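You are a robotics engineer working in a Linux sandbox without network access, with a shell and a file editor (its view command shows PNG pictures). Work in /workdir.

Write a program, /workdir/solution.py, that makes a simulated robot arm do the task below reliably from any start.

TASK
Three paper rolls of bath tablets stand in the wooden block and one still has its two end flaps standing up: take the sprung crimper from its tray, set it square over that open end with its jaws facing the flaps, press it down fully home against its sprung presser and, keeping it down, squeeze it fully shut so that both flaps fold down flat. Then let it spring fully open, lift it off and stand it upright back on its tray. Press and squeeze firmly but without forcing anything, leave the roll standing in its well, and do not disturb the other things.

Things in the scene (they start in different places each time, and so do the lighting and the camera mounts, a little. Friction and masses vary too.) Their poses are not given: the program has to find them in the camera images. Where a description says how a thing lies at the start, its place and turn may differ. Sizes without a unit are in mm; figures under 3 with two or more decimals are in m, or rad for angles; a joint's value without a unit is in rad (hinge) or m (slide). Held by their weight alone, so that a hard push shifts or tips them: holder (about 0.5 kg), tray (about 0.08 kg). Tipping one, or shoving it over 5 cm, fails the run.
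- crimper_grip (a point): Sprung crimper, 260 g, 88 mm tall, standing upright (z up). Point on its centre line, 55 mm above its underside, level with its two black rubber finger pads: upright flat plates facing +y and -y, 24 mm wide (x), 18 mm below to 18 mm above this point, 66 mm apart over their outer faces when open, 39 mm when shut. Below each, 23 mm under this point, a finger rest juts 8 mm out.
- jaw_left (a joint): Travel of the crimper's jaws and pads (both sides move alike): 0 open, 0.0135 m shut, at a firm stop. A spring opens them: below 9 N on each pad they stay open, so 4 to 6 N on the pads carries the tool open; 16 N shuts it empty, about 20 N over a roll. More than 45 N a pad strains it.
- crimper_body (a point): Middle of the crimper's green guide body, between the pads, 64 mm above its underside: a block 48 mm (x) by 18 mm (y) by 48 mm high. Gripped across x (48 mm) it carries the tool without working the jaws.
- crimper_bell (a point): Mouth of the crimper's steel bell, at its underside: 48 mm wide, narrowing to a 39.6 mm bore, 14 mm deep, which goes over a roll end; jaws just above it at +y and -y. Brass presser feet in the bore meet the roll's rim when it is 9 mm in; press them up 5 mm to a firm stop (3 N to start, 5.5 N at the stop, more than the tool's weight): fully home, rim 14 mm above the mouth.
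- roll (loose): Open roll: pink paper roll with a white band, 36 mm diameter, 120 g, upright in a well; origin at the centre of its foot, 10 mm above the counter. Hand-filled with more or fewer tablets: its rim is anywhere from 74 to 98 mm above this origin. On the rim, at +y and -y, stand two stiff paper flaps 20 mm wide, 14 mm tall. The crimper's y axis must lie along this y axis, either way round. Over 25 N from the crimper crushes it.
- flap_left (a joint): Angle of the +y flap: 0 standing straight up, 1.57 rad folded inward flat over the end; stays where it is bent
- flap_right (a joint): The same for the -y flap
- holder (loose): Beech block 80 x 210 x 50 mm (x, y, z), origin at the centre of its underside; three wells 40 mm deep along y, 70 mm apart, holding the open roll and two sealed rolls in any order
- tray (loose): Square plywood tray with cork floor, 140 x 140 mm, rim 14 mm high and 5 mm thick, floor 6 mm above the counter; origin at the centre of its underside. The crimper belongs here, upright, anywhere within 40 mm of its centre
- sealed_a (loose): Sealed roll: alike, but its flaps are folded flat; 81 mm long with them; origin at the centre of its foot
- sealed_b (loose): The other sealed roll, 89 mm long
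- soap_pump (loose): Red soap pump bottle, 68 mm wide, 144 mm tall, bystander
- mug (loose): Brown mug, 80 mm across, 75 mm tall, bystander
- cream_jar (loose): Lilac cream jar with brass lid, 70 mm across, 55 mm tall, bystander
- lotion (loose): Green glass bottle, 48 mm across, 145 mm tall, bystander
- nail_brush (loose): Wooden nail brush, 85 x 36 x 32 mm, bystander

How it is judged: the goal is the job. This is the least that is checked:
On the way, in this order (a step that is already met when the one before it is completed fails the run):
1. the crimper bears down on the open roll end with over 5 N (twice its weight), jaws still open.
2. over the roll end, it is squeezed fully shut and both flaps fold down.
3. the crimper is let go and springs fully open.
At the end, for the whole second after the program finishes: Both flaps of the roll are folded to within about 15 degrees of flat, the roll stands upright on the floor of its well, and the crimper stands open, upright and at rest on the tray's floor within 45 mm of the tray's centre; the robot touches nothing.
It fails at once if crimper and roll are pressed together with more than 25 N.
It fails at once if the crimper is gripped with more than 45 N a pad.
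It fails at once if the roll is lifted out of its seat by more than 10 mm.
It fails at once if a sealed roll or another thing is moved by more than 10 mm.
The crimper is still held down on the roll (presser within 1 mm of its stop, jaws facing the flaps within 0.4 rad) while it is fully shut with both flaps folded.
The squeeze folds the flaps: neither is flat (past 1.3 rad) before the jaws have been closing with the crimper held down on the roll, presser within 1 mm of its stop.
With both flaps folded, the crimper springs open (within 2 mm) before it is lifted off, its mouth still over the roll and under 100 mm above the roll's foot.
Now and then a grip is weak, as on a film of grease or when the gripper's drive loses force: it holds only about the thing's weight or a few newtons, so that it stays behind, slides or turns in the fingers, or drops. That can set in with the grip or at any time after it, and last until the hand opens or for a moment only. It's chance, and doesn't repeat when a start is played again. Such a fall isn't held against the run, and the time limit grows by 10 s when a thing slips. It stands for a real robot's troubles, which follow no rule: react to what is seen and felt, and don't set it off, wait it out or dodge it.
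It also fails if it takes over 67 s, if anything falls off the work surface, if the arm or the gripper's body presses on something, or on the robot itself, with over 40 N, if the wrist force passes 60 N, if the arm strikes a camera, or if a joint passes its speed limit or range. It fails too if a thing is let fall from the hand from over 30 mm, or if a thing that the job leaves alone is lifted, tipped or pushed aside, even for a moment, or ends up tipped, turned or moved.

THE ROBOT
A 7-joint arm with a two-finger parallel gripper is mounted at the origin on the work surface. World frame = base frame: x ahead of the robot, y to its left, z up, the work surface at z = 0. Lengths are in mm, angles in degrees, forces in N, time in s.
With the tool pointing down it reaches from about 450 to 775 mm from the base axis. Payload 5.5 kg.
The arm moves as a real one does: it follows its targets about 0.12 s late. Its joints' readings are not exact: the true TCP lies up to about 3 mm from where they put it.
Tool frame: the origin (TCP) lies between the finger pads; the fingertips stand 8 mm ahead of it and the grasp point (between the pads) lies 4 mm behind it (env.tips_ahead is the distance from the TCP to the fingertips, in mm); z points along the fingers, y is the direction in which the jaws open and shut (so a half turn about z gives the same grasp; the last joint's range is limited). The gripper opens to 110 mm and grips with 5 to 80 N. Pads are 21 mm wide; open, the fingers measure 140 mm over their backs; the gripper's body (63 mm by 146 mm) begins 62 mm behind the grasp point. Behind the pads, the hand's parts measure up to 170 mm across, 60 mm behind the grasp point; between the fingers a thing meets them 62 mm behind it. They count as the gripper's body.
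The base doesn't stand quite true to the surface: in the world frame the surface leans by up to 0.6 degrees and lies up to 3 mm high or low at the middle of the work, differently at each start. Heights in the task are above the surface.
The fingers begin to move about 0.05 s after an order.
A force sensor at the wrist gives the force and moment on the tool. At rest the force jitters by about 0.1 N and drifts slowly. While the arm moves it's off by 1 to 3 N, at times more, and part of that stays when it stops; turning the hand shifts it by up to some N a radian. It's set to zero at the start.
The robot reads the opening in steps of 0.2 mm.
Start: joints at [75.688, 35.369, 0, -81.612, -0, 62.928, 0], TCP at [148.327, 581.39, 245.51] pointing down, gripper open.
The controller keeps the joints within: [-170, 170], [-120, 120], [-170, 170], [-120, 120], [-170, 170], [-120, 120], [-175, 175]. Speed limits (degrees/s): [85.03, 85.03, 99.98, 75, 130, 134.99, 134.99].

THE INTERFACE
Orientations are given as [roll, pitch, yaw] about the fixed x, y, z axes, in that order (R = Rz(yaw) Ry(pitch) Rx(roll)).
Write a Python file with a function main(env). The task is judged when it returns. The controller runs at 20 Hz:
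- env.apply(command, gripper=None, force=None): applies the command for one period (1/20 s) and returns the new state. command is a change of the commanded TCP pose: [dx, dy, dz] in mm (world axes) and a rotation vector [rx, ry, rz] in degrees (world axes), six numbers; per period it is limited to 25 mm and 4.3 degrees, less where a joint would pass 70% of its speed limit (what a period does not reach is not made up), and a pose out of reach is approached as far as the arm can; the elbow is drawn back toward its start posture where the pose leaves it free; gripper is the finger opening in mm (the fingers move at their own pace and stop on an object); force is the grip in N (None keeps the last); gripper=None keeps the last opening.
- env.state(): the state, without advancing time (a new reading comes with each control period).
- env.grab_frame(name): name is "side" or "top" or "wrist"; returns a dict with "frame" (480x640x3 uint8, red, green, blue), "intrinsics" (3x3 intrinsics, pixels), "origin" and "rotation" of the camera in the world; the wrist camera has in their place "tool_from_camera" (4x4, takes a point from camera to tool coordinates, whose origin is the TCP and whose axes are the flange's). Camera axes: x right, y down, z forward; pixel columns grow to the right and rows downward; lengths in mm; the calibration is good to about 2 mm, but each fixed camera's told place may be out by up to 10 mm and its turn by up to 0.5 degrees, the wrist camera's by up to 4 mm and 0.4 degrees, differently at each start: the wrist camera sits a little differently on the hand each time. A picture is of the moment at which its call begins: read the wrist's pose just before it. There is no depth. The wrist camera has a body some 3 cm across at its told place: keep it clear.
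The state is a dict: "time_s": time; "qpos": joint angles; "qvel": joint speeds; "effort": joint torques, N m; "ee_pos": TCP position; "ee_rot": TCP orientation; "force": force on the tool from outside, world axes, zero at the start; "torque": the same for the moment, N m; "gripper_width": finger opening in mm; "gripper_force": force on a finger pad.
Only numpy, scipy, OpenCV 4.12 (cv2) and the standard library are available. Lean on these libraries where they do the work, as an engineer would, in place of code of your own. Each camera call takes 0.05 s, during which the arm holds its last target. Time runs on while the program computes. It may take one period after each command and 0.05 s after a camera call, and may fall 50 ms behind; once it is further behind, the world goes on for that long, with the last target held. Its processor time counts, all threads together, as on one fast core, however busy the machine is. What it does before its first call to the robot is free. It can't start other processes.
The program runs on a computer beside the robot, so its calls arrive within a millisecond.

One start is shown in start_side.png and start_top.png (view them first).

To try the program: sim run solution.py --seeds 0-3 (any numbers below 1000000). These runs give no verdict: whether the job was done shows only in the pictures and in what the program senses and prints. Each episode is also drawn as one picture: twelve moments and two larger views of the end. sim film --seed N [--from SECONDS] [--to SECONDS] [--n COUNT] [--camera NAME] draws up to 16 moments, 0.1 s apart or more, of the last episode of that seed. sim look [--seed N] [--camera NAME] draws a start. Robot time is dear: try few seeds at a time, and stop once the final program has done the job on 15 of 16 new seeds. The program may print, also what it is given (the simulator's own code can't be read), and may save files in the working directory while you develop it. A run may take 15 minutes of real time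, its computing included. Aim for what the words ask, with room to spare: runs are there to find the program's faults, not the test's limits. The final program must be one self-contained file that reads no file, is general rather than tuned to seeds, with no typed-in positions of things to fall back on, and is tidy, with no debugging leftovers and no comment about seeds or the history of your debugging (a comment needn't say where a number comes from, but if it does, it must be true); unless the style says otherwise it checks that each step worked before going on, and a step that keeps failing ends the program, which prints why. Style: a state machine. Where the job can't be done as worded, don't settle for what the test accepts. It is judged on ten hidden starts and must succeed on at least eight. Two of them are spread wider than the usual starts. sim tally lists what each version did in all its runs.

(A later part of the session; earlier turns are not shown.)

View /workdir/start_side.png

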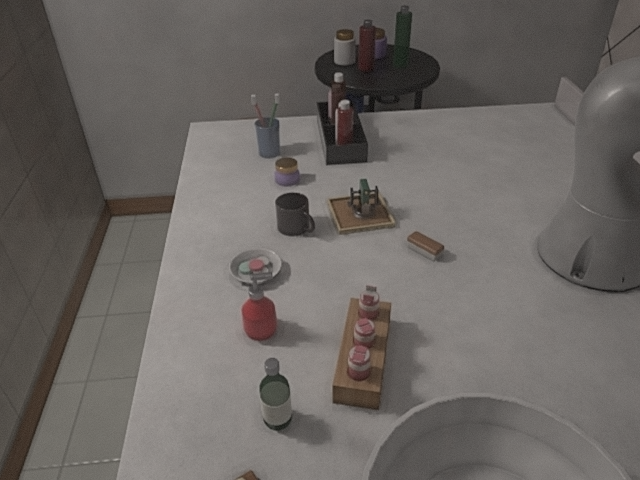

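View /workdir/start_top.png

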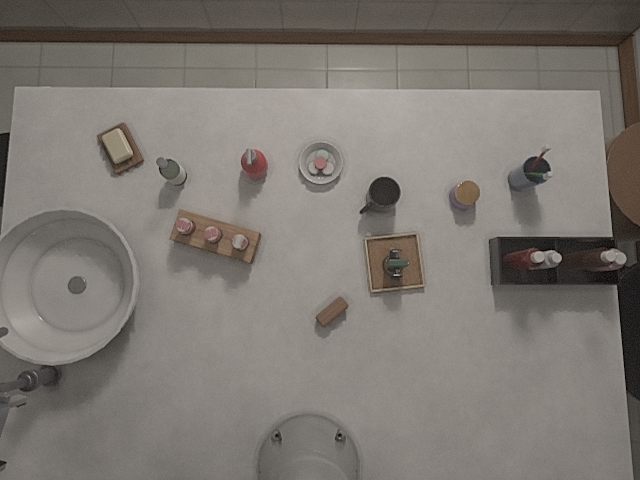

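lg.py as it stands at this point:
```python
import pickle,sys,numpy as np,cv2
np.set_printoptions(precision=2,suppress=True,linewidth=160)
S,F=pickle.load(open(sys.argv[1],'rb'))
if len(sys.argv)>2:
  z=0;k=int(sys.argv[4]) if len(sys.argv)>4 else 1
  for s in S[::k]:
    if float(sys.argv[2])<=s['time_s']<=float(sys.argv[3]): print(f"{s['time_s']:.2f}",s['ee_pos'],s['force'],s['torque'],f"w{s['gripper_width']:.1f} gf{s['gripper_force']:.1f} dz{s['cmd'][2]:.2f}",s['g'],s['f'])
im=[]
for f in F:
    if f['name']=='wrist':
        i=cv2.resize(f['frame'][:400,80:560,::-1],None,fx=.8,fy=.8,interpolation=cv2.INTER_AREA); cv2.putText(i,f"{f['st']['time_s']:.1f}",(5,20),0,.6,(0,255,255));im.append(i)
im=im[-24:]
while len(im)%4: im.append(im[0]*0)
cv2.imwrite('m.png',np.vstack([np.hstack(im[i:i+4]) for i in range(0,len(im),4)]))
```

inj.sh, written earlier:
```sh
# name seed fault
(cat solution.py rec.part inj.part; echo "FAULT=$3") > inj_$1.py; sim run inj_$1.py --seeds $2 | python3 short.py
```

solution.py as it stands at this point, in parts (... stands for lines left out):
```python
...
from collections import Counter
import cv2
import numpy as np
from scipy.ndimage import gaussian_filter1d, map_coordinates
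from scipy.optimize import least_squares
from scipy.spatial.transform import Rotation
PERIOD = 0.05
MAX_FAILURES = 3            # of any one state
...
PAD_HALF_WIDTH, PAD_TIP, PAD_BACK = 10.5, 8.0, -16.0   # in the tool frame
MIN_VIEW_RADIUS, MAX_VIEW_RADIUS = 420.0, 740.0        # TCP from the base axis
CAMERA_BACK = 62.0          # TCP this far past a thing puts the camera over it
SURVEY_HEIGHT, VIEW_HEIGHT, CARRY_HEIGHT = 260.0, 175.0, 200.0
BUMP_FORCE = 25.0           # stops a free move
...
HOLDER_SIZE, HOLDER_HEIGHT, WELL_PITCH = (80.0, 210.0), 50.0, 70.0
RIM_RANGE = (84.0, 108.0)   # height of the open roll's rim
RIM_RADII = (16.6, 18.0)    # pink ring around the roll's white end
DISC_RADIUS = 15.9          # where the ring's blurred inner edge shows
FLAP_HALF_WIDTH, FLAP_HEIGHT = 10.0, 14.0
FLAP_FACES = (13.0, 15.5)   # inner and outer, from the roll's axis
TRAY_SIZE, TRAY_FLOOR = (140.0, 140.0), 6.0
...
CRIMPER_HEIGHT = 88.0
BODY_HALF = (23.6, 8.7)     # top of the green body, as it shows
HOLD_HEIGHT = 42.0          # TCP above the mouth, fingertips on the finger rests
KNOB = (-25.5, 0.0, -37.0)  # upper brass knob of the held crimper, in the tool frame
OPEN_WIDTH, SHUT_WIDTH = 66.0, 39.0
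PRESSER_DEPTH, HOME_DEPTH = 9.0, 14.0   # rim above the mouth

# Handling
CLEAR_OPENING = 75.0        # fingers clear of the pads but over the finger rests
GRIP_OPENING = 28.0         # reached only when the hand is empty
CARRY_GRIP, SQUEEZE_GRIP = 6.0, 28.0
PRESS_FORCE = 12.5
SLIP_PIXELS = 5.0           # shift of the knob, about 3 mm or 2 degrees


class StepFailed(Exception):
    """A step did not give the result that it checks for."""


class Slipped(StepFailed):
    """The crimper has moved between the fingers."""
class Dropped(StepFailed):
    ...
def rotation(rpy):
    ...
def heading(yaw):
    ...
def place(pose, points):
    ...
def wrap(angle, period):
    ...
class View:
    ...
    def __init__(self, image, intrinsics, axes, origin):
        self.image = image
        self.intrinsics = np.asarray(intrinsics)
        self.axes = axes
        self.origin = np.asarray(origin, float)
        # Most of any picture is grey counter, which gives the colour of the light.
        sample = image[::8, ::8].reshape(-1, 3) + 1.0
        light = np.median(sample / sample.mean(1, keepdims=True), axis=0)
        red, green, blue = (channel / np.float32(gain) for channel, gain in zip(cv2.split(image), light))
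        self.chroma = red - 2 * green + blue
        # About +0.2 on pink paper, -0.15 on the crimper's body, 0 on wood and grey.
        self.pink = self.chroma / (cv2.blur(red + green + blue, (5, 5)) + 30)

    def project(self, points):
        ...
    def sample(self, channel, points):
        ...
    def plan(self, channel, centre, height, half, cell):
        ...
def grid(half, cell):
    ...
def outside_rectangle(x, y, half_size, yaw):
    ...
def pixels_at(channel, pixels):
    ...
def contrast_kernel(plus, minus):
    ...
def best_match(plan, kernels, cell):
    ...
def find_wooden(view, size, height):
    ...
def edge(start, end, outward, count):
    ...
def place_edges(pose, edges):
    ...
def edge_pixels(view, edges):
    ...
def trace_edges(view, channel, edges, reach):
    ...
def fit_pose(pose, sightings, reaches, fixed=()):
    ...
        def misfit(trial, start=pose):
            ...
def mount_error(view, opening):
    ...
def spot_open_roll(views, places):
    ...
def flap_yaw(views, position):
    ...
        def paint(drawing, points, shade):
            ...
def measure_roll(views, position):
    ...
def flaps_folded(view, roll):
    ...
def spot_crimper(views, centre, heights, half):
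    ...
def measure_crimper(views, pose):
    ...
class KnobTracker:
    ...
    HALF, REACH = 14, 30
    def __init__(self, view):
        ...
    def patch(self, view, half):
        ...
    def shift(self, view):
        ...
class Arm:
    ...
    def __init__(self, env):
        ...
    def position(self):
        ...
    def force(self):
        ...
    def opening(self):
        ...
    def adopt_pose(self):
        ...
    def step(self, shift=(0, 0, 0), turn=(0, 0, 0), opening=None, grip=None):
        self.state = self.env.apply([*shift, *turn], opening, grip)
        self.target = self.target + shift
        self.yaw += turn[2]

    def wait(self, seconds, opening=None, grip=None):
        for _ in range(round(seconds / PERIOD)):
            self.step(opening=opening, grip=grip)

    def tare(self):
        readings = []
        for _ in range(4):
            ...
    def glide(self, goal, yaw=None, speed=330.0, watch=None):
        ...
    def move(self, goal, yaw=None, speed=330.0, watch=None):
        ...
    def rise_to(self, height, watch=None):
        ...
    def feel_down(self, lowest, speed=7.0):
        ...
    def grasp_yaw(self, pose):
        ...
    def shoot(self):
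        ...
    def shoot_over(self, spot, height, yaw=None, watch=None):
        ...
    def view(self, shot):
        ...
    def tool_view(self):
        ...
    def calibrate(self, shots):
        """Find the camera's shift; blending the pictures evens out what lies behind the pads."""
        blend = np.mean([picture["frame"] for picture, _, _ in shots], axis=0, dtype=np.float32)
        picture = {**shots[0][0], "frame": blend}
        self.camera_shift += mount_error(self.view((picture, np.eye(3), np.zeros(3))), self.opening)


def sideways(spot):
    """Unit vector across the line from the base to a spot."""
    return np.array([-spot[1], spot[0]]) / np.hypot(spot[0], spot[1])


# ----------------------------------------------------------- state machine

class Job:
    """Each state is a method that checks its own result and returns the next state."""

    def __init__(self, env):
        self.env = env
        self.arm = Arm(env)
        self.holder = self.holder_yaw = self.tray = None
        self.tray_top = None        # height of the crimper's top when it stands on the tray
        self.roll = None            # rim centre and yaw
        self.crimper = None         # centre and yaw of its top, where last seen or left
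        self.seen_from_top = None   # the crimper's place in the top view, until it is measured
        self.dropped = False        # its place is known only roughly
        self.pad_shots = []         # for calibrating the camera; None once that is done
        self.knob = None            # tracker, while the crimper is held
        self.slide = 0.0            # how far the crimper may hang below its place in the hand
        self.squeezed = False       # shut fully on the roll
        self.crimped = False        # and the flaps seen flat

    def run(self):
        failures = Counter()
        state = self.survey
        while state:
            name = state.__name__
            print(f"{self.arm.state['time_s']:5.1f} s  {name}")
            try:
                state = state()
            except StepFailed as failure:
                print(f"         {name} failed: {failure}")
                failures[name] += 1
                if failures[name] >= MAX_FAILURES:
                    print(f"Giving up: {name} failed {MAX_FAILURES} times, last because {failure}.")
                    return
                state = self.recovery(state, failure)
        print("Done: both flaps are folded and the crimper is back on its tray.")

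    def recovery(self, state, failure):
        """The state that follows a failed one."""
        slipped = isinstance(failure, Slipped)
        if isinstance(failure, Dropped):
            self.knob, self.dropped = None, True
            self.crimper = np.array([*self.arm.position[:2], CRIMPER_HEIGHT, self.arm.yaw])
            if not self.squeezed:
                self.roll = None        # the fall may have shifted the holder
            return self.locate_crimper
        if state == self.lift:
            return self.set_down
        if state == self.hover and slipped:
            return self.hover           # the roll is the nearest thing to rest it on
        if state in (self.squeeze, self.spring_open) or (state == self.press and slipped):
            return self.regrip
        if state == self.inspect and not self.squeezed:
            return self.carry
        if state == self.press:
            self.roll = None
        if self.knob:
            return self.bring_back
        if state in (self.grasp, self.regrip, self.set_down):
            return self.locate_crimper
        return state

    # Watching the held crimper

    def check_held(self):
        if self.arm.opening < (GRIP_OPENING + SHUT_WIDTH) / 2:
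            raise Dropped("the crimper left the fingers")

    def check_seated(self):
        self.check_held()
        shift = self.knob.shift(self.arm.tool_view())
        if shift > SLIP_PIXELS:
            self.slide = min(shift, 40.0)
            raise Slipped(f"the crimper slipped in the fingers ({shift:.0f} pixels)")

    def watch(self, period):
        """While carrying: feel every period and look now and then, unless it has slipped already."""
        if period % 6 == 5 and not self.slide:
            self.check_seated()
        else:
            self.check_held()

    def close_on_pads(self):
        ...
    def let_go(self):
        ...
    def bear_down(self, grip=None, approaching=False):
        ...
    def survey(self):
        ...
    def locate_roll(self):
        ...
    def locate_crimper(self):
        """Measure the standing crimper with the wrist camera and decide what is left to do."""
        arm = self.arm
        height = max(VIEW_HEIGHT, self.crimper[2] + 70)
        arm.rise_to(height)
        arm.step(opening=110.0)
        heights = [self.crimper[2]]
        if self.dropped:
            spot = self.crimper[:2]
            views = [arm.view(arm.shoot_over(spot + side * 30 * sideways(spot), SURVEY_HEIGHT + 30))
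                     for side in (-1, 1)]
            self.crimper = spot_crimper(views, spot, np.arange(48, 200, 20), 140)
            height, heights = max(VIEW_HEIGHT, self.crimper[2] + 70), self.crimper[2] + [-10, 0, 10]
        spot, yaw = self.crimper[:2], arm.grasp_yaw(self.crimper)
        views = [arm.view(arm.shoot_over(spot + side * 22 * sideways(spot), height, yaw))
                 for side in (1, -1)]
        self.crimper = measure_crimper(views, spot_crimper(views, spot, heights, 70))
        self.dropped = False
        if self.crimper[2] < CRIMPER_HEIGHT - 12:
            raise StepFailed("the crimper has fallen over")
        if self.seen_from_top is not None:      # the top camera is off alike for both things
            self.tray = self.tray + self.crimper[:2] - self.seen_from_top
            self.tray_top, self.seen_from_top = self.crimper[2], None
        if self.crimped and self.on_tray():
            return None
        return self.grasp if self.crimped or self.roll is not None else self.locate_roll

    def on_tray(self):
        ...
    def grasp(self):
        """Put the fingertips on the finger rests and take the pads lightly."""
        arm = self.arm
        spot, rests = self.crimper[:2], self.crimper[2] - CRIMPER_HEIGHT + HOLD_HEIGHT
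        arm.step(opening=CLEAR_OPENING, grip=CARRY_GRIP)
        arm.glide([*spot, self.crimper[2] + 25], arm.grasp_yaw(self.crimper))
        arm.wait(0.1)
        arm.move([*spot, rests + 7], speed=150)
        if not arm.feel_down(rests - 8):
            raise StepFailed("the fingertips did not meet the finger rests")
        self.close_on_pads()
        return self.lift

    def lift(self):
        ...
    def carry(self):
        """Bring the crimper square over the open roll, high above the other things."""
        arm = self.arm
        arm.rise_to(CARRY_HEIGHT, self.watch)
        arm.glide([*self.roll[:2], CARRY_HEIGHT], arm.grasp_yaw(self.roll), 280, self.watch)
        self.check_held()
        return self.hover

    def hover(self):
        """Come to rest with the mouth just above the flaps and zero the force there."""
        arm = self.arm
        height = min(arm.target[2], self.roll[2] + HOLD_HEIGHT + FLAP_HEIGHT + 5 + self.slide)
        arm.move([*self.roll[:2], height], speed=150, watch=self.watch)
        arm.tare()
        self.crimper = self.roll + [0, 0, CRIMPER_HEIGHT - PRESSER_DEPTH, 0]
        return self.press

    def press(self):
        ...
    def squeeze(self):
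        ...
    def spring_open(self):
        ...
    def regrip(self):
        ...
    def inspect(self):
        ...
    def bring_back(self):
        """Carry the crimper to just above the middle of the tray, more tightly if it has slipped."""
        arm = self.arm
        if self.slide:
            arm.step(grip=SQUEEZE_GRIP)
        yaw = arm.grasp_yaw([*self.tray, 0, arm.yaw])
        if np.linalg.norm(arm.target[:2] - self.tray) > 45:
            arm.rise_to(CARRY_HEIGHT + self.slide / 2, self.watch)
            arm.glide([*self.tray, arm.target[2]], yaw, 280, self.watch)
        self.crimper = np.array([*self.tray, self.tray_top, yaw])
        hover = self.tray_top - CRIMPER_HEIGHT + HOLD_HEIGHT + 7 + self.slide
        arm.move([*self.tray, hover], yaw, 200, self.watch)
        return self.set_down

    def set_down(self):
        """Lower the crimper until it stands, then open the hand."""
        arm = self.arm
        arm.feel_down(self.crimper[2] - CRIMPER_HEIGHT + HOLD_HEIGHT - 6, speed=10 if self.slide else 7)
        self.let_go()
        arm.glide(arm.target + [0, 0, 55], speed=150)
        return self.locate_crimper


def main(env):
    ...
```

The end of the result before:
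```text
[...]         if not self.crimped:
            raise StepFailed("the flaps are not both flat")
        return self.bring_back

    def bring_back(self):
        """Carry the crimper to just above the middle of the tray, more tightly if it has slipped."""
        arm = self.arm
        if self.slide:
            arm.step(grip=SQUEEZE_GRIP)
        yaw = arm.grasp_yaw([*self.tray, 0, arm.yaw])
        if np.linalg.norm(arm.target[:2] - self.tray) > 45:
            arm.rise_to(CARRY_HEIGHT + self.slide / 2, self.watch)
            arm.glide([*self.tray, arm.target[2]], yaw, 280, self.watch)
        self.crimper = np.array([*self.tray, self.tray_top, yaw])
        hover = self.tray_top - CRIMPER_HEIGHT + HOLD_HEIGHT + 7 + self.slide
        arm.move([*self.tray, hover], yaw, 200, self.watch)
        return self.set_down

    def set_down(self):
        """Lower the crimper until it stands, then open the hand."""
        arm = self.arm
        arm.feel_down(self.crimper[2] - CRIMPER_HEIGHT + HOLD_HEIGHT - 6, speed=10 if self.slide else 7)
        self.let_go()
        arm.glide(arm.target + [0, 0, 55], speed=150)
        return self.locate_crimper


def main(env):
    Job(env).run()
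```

```bash
cd /workdir; python3 - <<'E'
s=open('solution.py').read()
def rep(a,b):
    global s
    assert s.count(a)==1,a
    s=s.replace(a,b)
rep('''Lengths are in mm, angles''','''The job is a state machine (class Job) that normally runs

    survey, locate_roll, locate_crimper, grasp, lift, carry, hover, press,
    squeeze, spring_open, lift, inspect, bring_back, set_down, locate_crimper

A failed state leads to the one chosen by Job.recovery; a state that keeps
failing ends the program.

Lengths are in mm, angles''')
side='''def sideways(spot):
    """Unit vector across the line from the base to a spot."""
    return np.array([-spot[1], spot[0]]) / np.hypot(spot[0], spot[1])


'''
rep(side,'');rep('def wrap(',side+'def wrap(')
rep("About +0.2 on pink paper","About +0.15 on pink paper")
rep('''        red, green, blue = (channel / np.float32(gain) for channel, gain in zip(cv2.split(image), light))
''','''        red, green, blue = (channel / np.float32(gain)
                            for channel, gain in zip(cv2.split(image), light))
''')
rep('''SLIP_PIXELS = 5.0           # shift of the knob, about 3 mm or 2 degrees
''','''SLIP_PIXELS = 5.0           # shift of the knob, about 3 mm or 2 degrees
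MAX_SLIDE = 40.0            # beyond this the pads have left the fingers
''')
rep('''    def check_seated(self):
        self.check_held()
        shift = self.knob.shift(self.arm.tool_view())
        if shift > SLIP_PIXELS:
            self.slide = min(shift, 40.0)
            raise Slipped(f"the crimper slipped in the fingers ({shift:.0f} pixels)")
''','''    def look_at_knob(self):
        """Update the slide, which moves the knob by a pixel or more for each mm."""
        shift = self.knob.shift(self.arm.tool_view())
        self.slide = min(shift, MAX_SLIDE) if shift > SLIP_PIXELS else 0.0

    def check_seated(self):
        self.check_held()
        self.look_at_knob()
        if self.slide:
            raise Slipped("the crimper slipped in the fingers")
''')
rep('''        self.crimper = np.array([*self.tray, self.tray_top, yaw])
        hover = self.tray_top - CRIMPER_HEIGHT + HOLD_HEIGHT + 7 + self.slide
        arm.move([*self.tray, hover], yaw, 200, self.watch)
''','''        if self.slide:
            self.look_at_knob()
        self.crimper = np.array([*self.tray, self.tray_top, yaw])
        height = self.tray_top - CRIMPER_HEIGHT + HOLD_HEIGHT + 7 + self.slide
        arm.move([*self.tray, height], yaw, 200, self.watch)
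''')
rep('''        arm.feel_down(self.crimper[2] - CRIMPER_HEIGHT + HOLD_HEIGHT - 6, speed=10 if self.slide else 7)
''','''        lowest = self.crimper[2] - CRIMPER_HEIGHT + HOLD_HEIGHT - 6
        arm.feel_down(lowest, speed=10 if self.slide else 7)
''')
rep('"""Lower the crimper until it stands, then open the hand."""','"""Lower the crimper until it stands and open the hand; the next state checks on it."""')
open('solution.py','w').write(s)
E
sed -i 's/lift carry press/lift carry hover press/' inj.part; awk 'length>105' solution.py; sed -n 325,400p solution.py
bash inj.sh e 7 "('hover',1,0.25,99,67,.11)"; bash inj.sh j 6 "('bring_back',1,0.6,99,67,.09)"
```

```text


def spot_crimper(views, centre, heights, half):
    """Rough pose of the top of the crimper's green body, within `half` of centre."""
    cell = 2
    x, y = grid(36, cell)
    kernels = {}
    for yaw in range(-90, 90, 10):
        outside = outside_rectangle(x, y, BODY_HALF, yaw)
        kernels[yaw] = contrast_kernel(outside < 0, (outside > 1) & (outside < 10))
    matches = []
    for height in heights:
        plan = np.mean([view.plan(-view.pink, centre, height, half, cell) for view in views], 0)
        green = np.clip((plan - np.median(plan)) / 0.1, 0, 1)
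        for yaw, kernel in kernels.items():
            score, offset = best_match(green, [kernel], cell)
            matches.append((score, *(centre + offset), height, yaw))
    score, *pose = max(matches)
    if score < 0.35:
        raise StepFailed("the crimper is not seen")
    return np.array(pose)


def measure_crimper(views, pose):
    """Centre and yaw of the top of the crimper's body, from its outline in the views."""
    hx, hy = BODY_HALF
    sides = [edge((s * hx, -hy, 0), (s * hx, hy, 0), (s, 0, 0), 8) for s in (-1, 1)]
    sides += [edge((-hx, s * hy, 0), (hx, s * hy, 0), (0, s, 0), 12) for s in (-1, 1)]
    sightings = [(view, view.chroma, np.concatenate(sides)) for view in views]
    pose, agreement = fit_pose(pose, sightings, (10, 6, 3, 2))
    if agreement < 0.55:
        raise StepFailed("the crimper's top is not seen clearly")
    return pose


class KnobTracker:
    """Follows the brass knob of the held crimper in the wrist camera."""

    HALF, REACH = 14, 30

    def __init__(self, view):
        self.centre = view.project(KNOB)
        self.template = self.patch(view, self.HALF)

    def patch(self, view, half):
        pixels = cv2.getRectSubPix(view.image, (2 * half + 1,) * 2, tuple(self.centre))
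        return pixels[..., 0].astype(np.float32) - pixels[..., 1]

    def shift(self, view):
        """Pixels by which the knob has moved; REACH or more if it is not found."""
        scores = cv2.matchTemplate(self.patch(view, self.HALF + self.REACH), self.template,
                                   cv2.TM_CCOEFF_NORMED)
        _, score, _, spot = cv2.minMaxLoc(scores)
        return np.linalg.norm(np.subtract(spot, self.REACH)) if score > 0.6 else 1.5 * self.REACH


# --------------------------------------------------------------------- arm

class Arm:
    """Motion, force sensing and wrist pictures."""

    def __init__(self, env):
        self.env = env
        self.state = env.state()
        self.camera_shift = np.zeros(3)
        self.zero = np.zeros(3)
        self.yaw = 180.0 + np.degrees(np.arctan2(*self.position[1::-1]))
        self.adopt_pose()

    @property
    def position(self):
        return np.array(self.state["ee_pos"], float)

    @property
    def force(self):
        return self.state["force"] - self.zero

seed 7: ran (33.35 s, 1.0 s of it while the program computed)
  peaks : {'wrist_N': 32.0, 'joint_speed': 0.47} survey@0.0 locate_roll@0.7 [-0.6 -0.7 0.9] [604.4 136.1 87.6 -6. ] locate_crimper@5.9 [ 465.7 -245.3 90.6 -77.6] grasp@8.7 lift@12.1 carry@13.1 hover@16.8
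        INJECT ('hover', 1, 0.25, 99, 67, 0.11) 17.07
             hover failed: the hand bumped into something bring_back@17.5
             bring_back failed: the hand bumped into something bring_back@17.6
             bring_back failed: the crimper left the fingers locate_crimper@17.6 [602.7 122.4 164.5 -5.4] locate_roll@21.7
             locate_roll failed: the open roll's rim is not seen clearly locate_roll@24.9
             locate_roll failed: the open roll's rim is not seen clearly locate_roll@28.4
             locate_roll failed: the open roll's rim is not seen clearly
    Giving up: locate_roll failed 3 times, last because the open roll's rim is not seen clearly.
    log d/r_19090997.pkl
1 run

seed 6: ran (37.5 s, 0.5 s of it while the program computed)
  peaks : {'wrist_N': 12.43, 'joint_speed': 0.54} survey@0.0 locate_roll@0.7 [-0.7 1.5 2.9] [562.2 53.4 108.5 33. ] locate_crimper@6.0 [ 580.8 -330.8 93.5 -72.1] grasp@9.3 lift@12.7 carry@13.7 hover@17.5 press@18.4 squeeze@22.3 spring_open@23.7 lift@24.6 inspect@25.6 bring_back@27.0
        INJECT ('bring_back', 1, 0.6, 99, 67, 0.09) 27.68
             bring_back failed: the crimper left the fingers locate_crimper@28.0 [ 661.9 -222.8 45.5 -67. ]
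             locate_crimper failed: the crimper has fallen over locate_crimper@32.5 [ 661.8 -221.9 44.7 -66.6]
             locate_crimper failed: the crimper has fallen over locate_crimper@34.5 [ 661.6 -221.9 45.3 -67. ]
             locate_crimper failed: the crimper has fallen over
    Giving up: locate_crimper failed 3 times, last because the crimper has fallen over.
    log d/r_19127077.pkl
1 run
```

```bash
cd /workdir; python3 lg.py d/r_19127077.pkl 27.5 28.1 | cut -c1-110; cp m.png m2.png; python3 lg.py d/r_19090997.pkl 16.9 17.9 | cut -c1-110
```

View /workdir/m.png

View /workdir/m2.png

```text
27.52 [507.57  -9.31 199.93] [-0.09  1.53 -2.35] [ 0.14  0.   -0.04] w65.8 gf6.0 dz0.00 None None
27.57 [509.12 -15.42 199.93] [ 1.08  0.93 -2.39] [ 0.1  -0.01 -0.04] w65.8 gf6.0 dz0.00 None None
27.62 [511.05 -23.06 199.94] [ 1.18  0.27 -2.39] [ 0.06 -0.03 -0.04] w65.8 gf6.0 dz0.00 None None
27.68 [513.23 -31.79 199.94] [ 2.09 -0.07 -2.43] [ 0.04 -0.03 -0.04] w65.8 gf6.0 dz0.00 None None
27.73 [515.62 -41.38 199.94] [-0.04 -0.51 -2.49] [ 0.04 -0.03 -0.03] w65.8 gf6.0 dz0.00 None None
27.82 [519.88 -58.88 199.99] [ 0.78 -0.6   0.06] [-0.03 -0.03 -0.04] w66.8 gf0.0 dz0.00 None None
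27.88 [521.66 -65.93 199.98] [ 0.43  1.06 -0.13] [ 0.13  0.01 -0.05] w57.8 gf0.0 dz0.00 None None
27.93 [524.1  -75.4  200.02] [ 0.97 -0.4  -0.56] [ 0.07 -0.02 -0.05] w41.6 gf0.0 dz0.00 None None
27.98 [526.91 -86.59 199.97] [ 1.05 -1.88  0.45] [ 0.02 -0.03 -0.04] w32.7 gf0.0 dz0.00 None None
28.02 [529.84 -98.38 200.03] [ 3.4  -5.49 -0.51] [-0.29 -0.11 -0.05] w29.8 gf0.0 dz0.00 110.0 None
28.07 [ 531.69 -106.81  200.09] [ 2.88 -5.15 -0.4 ] [-0.32 -0.12 -0.04] w38.7 gf0.0 dz1.31 None None
16.92 [604.19 135.62 199.39] [-0.82 -1.43 -1.32] [-0.01 -0.    0.02] w65.8 gf6.0 dz-3.28 None None
16.97 [604.35 135.92 197.83] [-0.43 -1.5  -0.84] [-0.03  0.    0.02] w65.8 gf6.0 dz-4.90 None None
17.02 [604.44 136.04 194.78] [-0.27 -2.03 -0.45] [-0.03  0.01  0.02] w65.8 gf6.0 dz-6.06 None None
17.07 [604.47 136.08 190.25] [-0.3  -1.63 -1.42] [-0.04 -0.    0.01] w65.8 gf6.0 dz-6.75 None None
17.12 [604.47 136.09 184.61] [-0.4  -1.66 -1.52] [-0.03  0.01  0.01] w65.8 gf6.0 dz-6.98 None None
17.22 [604.28 136.06 173.89] [-0.05 -2.33  0.64] [-0.05  0.01  0.02] w66.8 gf0.0 dz-6.75 None None
17.27 [604.43 136.1  169.66] [-0.04 -2.21  1.01] [-0.04 -0.02  0.02] w67.0 gf0.0 dz-6.06 None None
17.32 [604.52 136.14 164.49] [-0.27 -2.37  0.32] [-0.07  0.05  0.01] w57.8 gf0.0 dz-4.90 None None
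17.37 [604.5  136.18 159.17] [-0.35  5.88 11.38] [ 1.84 -0.15  0.01] w41.6 gf6.5 dz-3.28 None None
17.42 [605.01 136.83 155.34] [ 1.28 10.78 38.02] [ 3.31 -0.32  0.02] w40.2 gf19.1 dz-1.20 None None
17.47 [605.38 137.38 153.05] [ 1.43  9.62 25.04] [ 2.89 -0.36  0.01] w41.6 gf14.3 dz8.69 None None
17.52 [604.93 137.05 153.63] [-0.32  0.53 -1.19] [ 0.49 -0.1   0.01] w34.4 gf2.1 dz1.46 None None
17.57 [604.91 136.81 155.71] [-0.41 -1.65  4.22] [ 0.02 -0.01  0.01] w30.2 gf0.6 dz-7.17 None None
17.62 [605.24 136.96 155.31] [ 0.21 -0.59  2.04] [ 0.22 -0.04  0.01] w28.8 gf0.8 dz1.66 None None
17.67 [605.01 137.02 154.  ] [-0.25 -1.28  0.23] [ 0.05 -0.04  0.03] w28.3 gf0.9 dz1.61 None None
17.72 [604.87 137.05 154.16] [-0.08 -1.43 -0.41] [ 0.05 -0.05  0.02] w28.1 gf0.7 dz4.02 None None
17.77 [604.83 137.06 155.99] [ 0.04 -0.97 -1.14] [ 0.09 -0.04  0.02] w28.1 gf0.7 dz5.23 None None
17.82 [604.81 137.03 159.42] [-0.27 -1.94 -1.88] [-0.06  0.    0.02] w28.1 gf0.0 dz5.23 None None
17.87 [604.85 137.04 163.87] [-0.45 -1.9  -1.04] [-0.04  0.01  0.02] w28.1 gf0.0 dz4.02 None None
```

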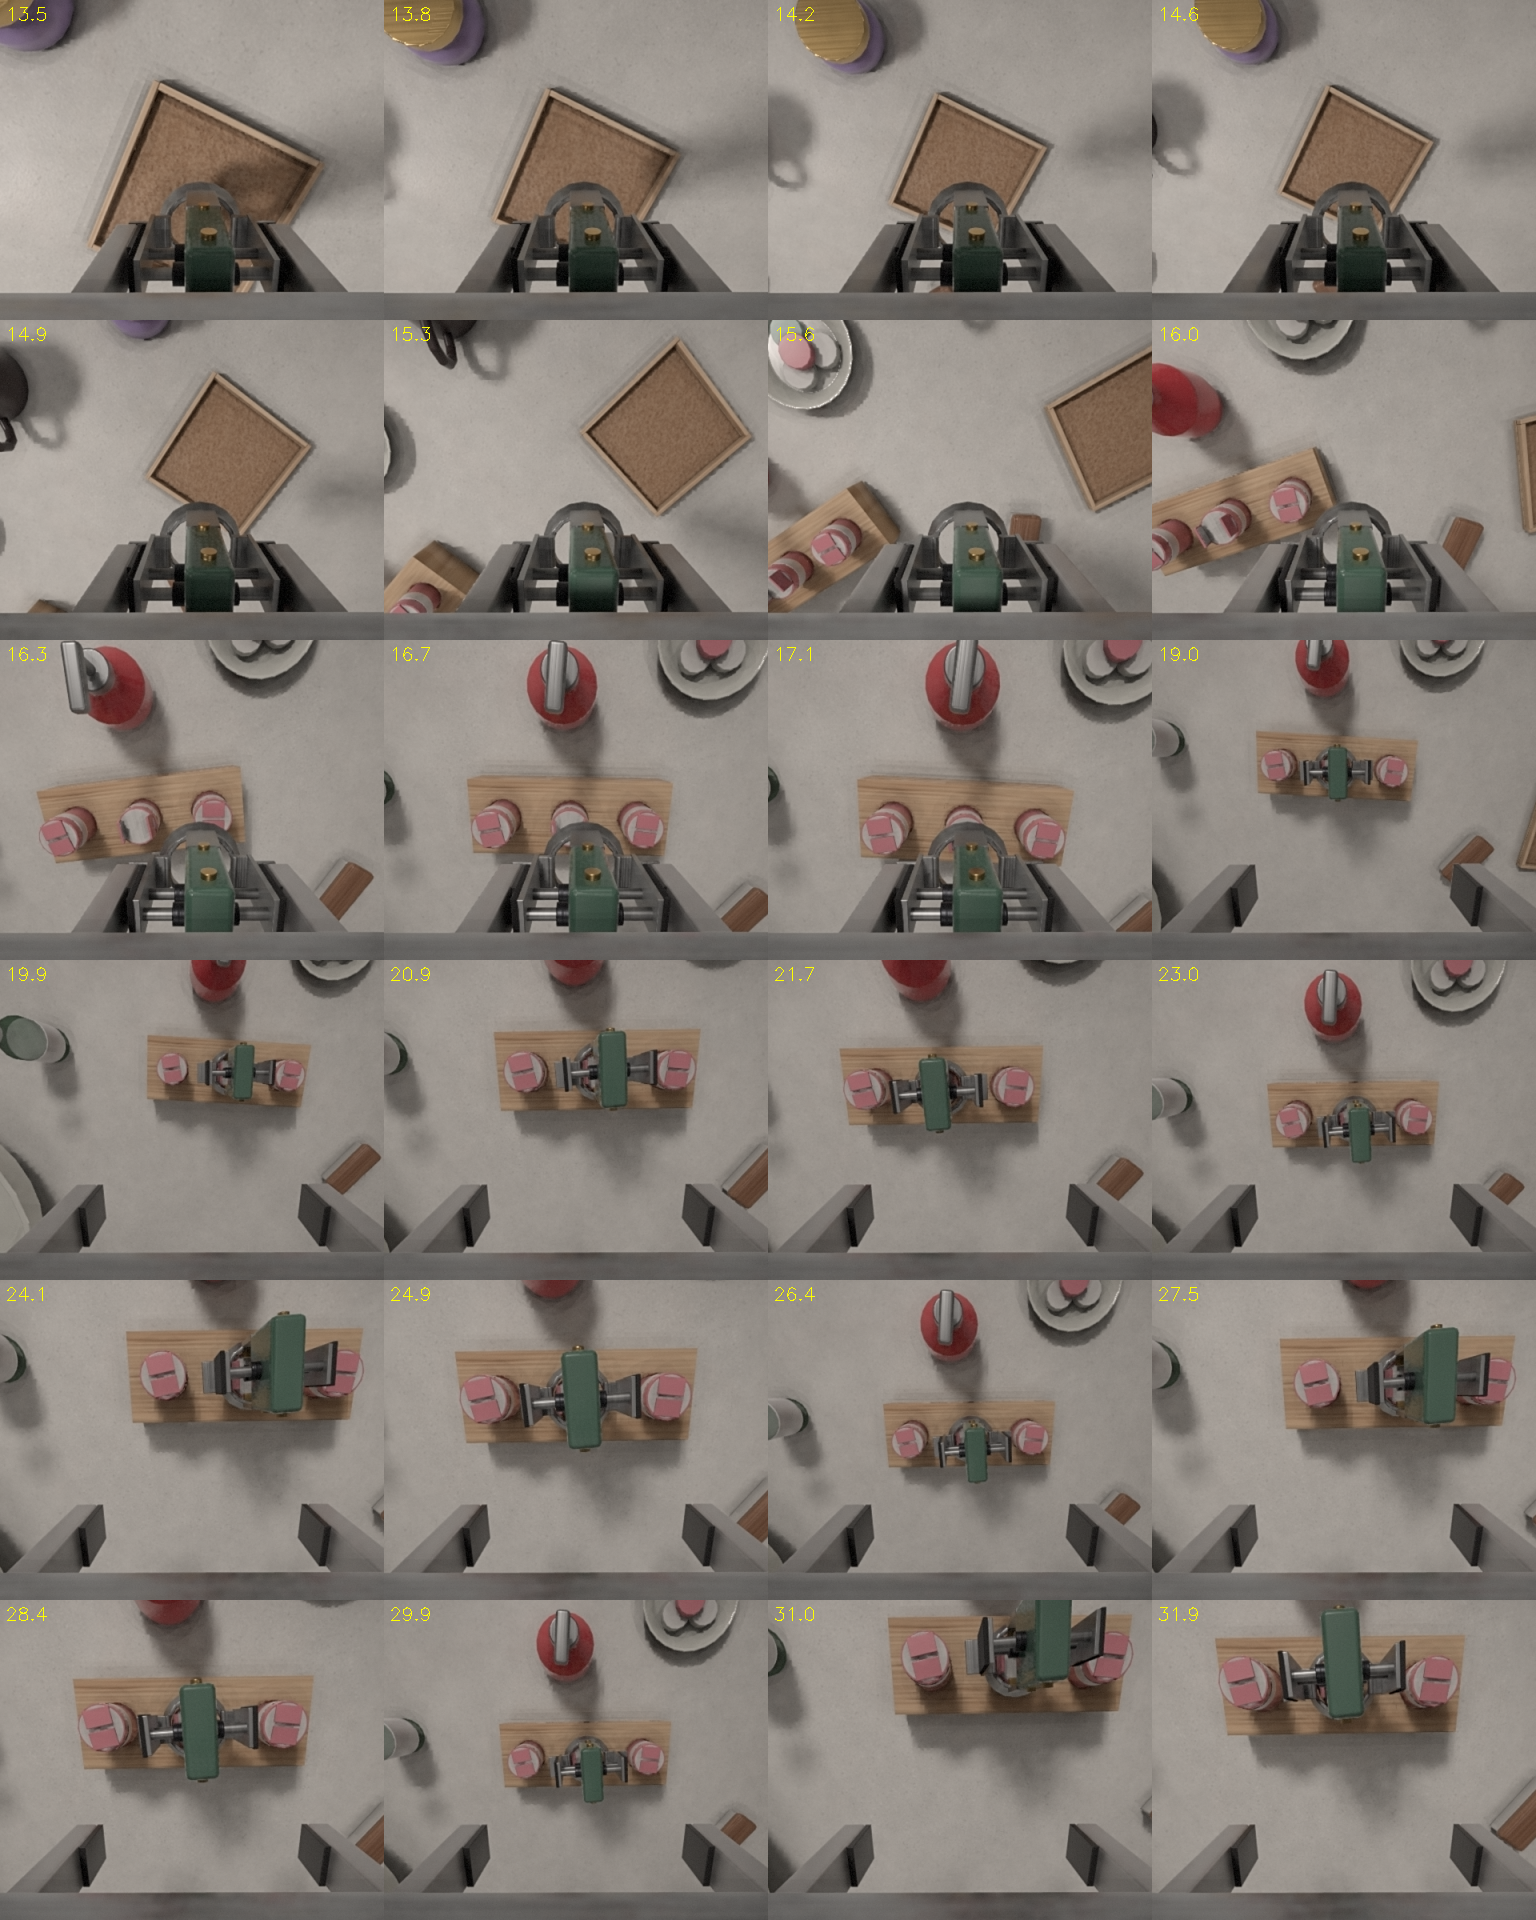

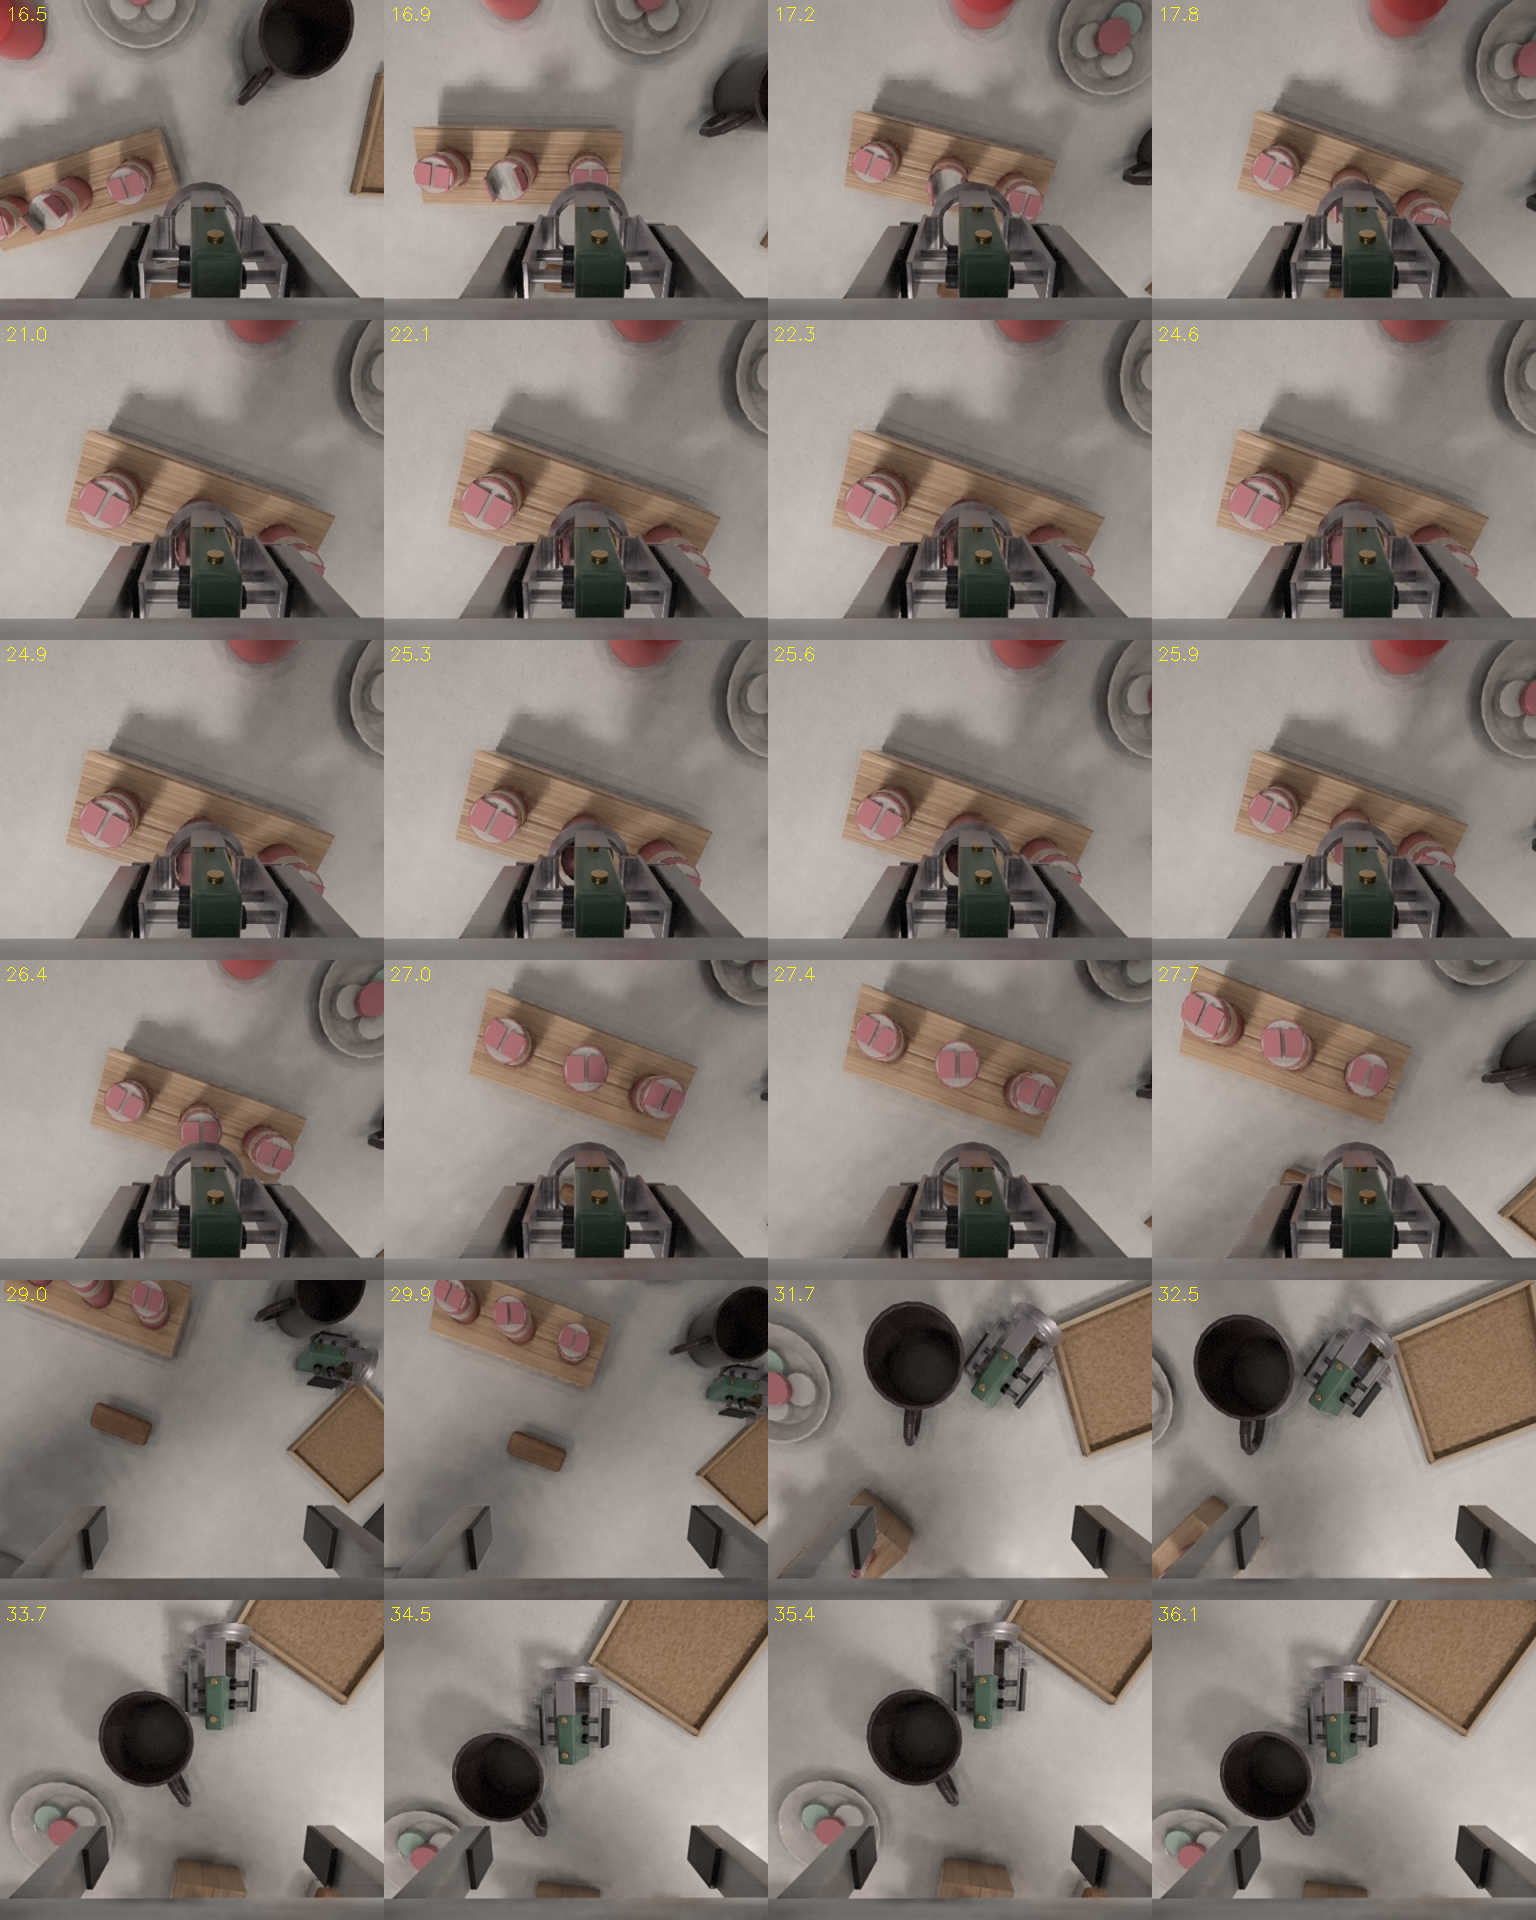

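```bash
cd /workdir; python3 - <<'E'
s=open('solution.py').read()
def rep(a,b):
    global s
    assert s.count(a)==1,a
    s=s.replace(a,b)
rep('''        self.zero = np.zeros(3)
''','''        self.zero = np.zeros(3)
        self.grip = CARRY_GRIP
''')
rep('''        self.yaw += turn[2]
''','''        self.yaw += turn[2]
        self.grip = self.grip if grip is None else grip

    def stop_sinking(self):
        """Call back a target that has run ahead downward."""
        lead = self.position[2] - self.target[2]
        if lead > 2:
            self.step((0, 0, min(lead, 20)))
''')
rep('''                failures[name] += 1
''','''                self.arm.stop_sinking()
                failures[name] += 1
''')
rep('''            if not self.squeezed:
                self.roll = None        # the fall may have shifted the holder
''','')
rep('''        if self.arm.opening < (GRIP_OPENING + SHUT_WIDTH) / 2:
''','''        if self.arm.opening < (SHUT_WIDTH if self.arm.grip > CARRY_GRIP else OPEN_WIDTH) - 4:
''')
rep('''        """While carrying: feel every period and look now and then, unless it has slipped already."""
        if period % 6 == 5 and not self.slide:
''','''        """While carrying: feel every period; look now and then, and when the grip goes slack."""
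        slack = self.arm.state["gripper_force"] < CARRY_GRIP / 2
        if (slack or period % 6 == 5) and not self.slide:
''')
rep('''        arm.rise_to(height)
        arm.step(opening=110.0)
''','''        arm.step(opening=CLEAR_OPENING, grip=CARRY_GRIP)
        arm.rise_to(height)
        arm.step(opening=110.0)
''')
rep('''        self.dropped = False
        if self.crimper[2] < CRIMPER_HEIGHT - 12:
            raise StepFailed("the crimper has fallen over")
''','''        if self.dropped and not self.squeezed and self.crimper[2] < CRIMPER_HEIGHT + HOLDER_HEIGHT / 2:
            self.roll = None        # it did not land on the holder, but may have knocked it aside
        self.dropped = False
        if self.crimper[2] < CRIMPER_HEIGHT - 12:
            raise StepFailed("the crimper has fallen over")
''')
rep("arm.move([*self.roll[:2], height], speed=150, watch=self.watch)","arm.move([*self.roll[:2], height], speed=70, watch=self.watch)")
rep('''        """Come to rest with the mouth just above the flaps and zero the force there."""
        arm = self.arm
''','''        """Come to rest with the mouth just above the flaps and zero the force there."""
        arm = self.arm
        arm.wait(0.15)
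        self.check_held()
''')
rep('''        arm.glide([*self.roll[:2], CARRY_HEIGHT], arm.grasp_yaw(self.roll), 280, self.watch)
        self.check_held()
''','''        arm.glide([*self.roll[:2], CARRY_HEIGHT], arm.grasp_yaw(self.roll), 280, self.watch)
''')
open('solution.py','w').write(s)
E
bash inj.sh e 7 "('hover',1,0.55,99,67,.11)"; bash inj.sh k 6 "('hover',1,0.4,99,67,.04)";  bash inj.sh h 10 "('carry',1,2.0,99,67,.04)"
```

```text

seed 7: ran (47.47 s, 0.52 s of it while the program computed)
  peaks : {'wrist_N': 12.21, 'joint_speed': 0.45} survey@0.0 locate_roll@0.7 [-0.6 -0.7 0.9] [604.4 136.1 87.6 -6. ] locate_crimper@5.9 [ 465.6 -245.2 90.4 -77.6] grasp@8.8 lift@12.2 carry@13.2 hover@16.9
        INJECT ('hover', 1, 0.55, 99, 67, 0.11) 17.49
             hover failed: the crimper slipped in the fingers hover@17.7
             hover failed: the crimper left the fingers locate_crimper@17.8 [604.7 136.1 165.1 -5.3] grasp@21.6 lift@25.2 carry@26.2 hover@26.9 press@28.9 squeeze@32.6 spring_open@34.1 lift@34.9 inspect@36.0 bring_back@37.5 set_down@41.7 locate_crimper@43.9 [ 463.1 -244.1 89.8 -6.7]
    Done: both flaps are folded and the crimper is back on its tray.
    log d/r_19229681.pkl
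1 run

seed 6: ran (47.1 s, 0.5 s of it while the program computed)
  peaks : {'wrist_N': 12.42, 'joint_speed': 0.43} survey@0.0 locate_roll@0.7 [-0.7 1.5 2.9] [562.2 53.4 108.5 33. ] locate_crimper@6.0 [ 580.9 -331. 93.6 -72.3] grasp@9.4 lift@12.8 carry@13.8 hover@17.6
        INJECT ('hover', 1, 0.4, 99, 67, 0.04) 17.98
             hover failed: the crimper slipped in the fingers hover@18.2
             hover failed: the crimper left the fingers locate_crimper@18.4 [561.5 52.8 184.2 33.2] grasp@22.1 lift@25.6 carry@26.6 hover@27.3 press@28.8 squeeze@32.7 spring_open@34.1 lift@35.0 inspect@36.0 bring_back@37.5 set_down@41.4 locate_crimper@43.5 [ 590.9 -347.4 93.3 32.6]
    Done: both flaps are folded and the crimper is back on its tray.
    log d/r_19271211.pkl
1 run

seed 10: ran (51.88 s, 0.38 s of it while the program computed)
  peaks : {'wrist_N': 12.32, 'joint_speed': 0.48} survey@0.0 locate_roll@0.7 [-2.8 -2.2 -1.9] [548. 292.3 96.3 24. ] locate_crimper@5.5 [ 598.6 -206.8 92.1 3. ] grasp@9.1 lift@12.6 carry@13.6
        INJECT ('carry', 1, 2.0, 99, 67, 0.04) 15.62
             carry failed: the crimper slipped in the fingers bring_back@15.7 set_down@18.0 locate_crimper@20.4 [ 600.3 -199.2 92.6 8.3] grasp@22.6 lift@26.1 carry@27.1 hover@31.3 press@33.0 squeeze@36.7 spring_open@38.2 lift@39.0 inspect@40.0 bring_back@41.5 set_down@46.2 locate_crimper@48.3 [ 600.5 -199.4 91.7 24.1]
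    Done: both flaps are folded and the crimper is back on its tray.
    log d/r_19319687.pkl
1 run
```

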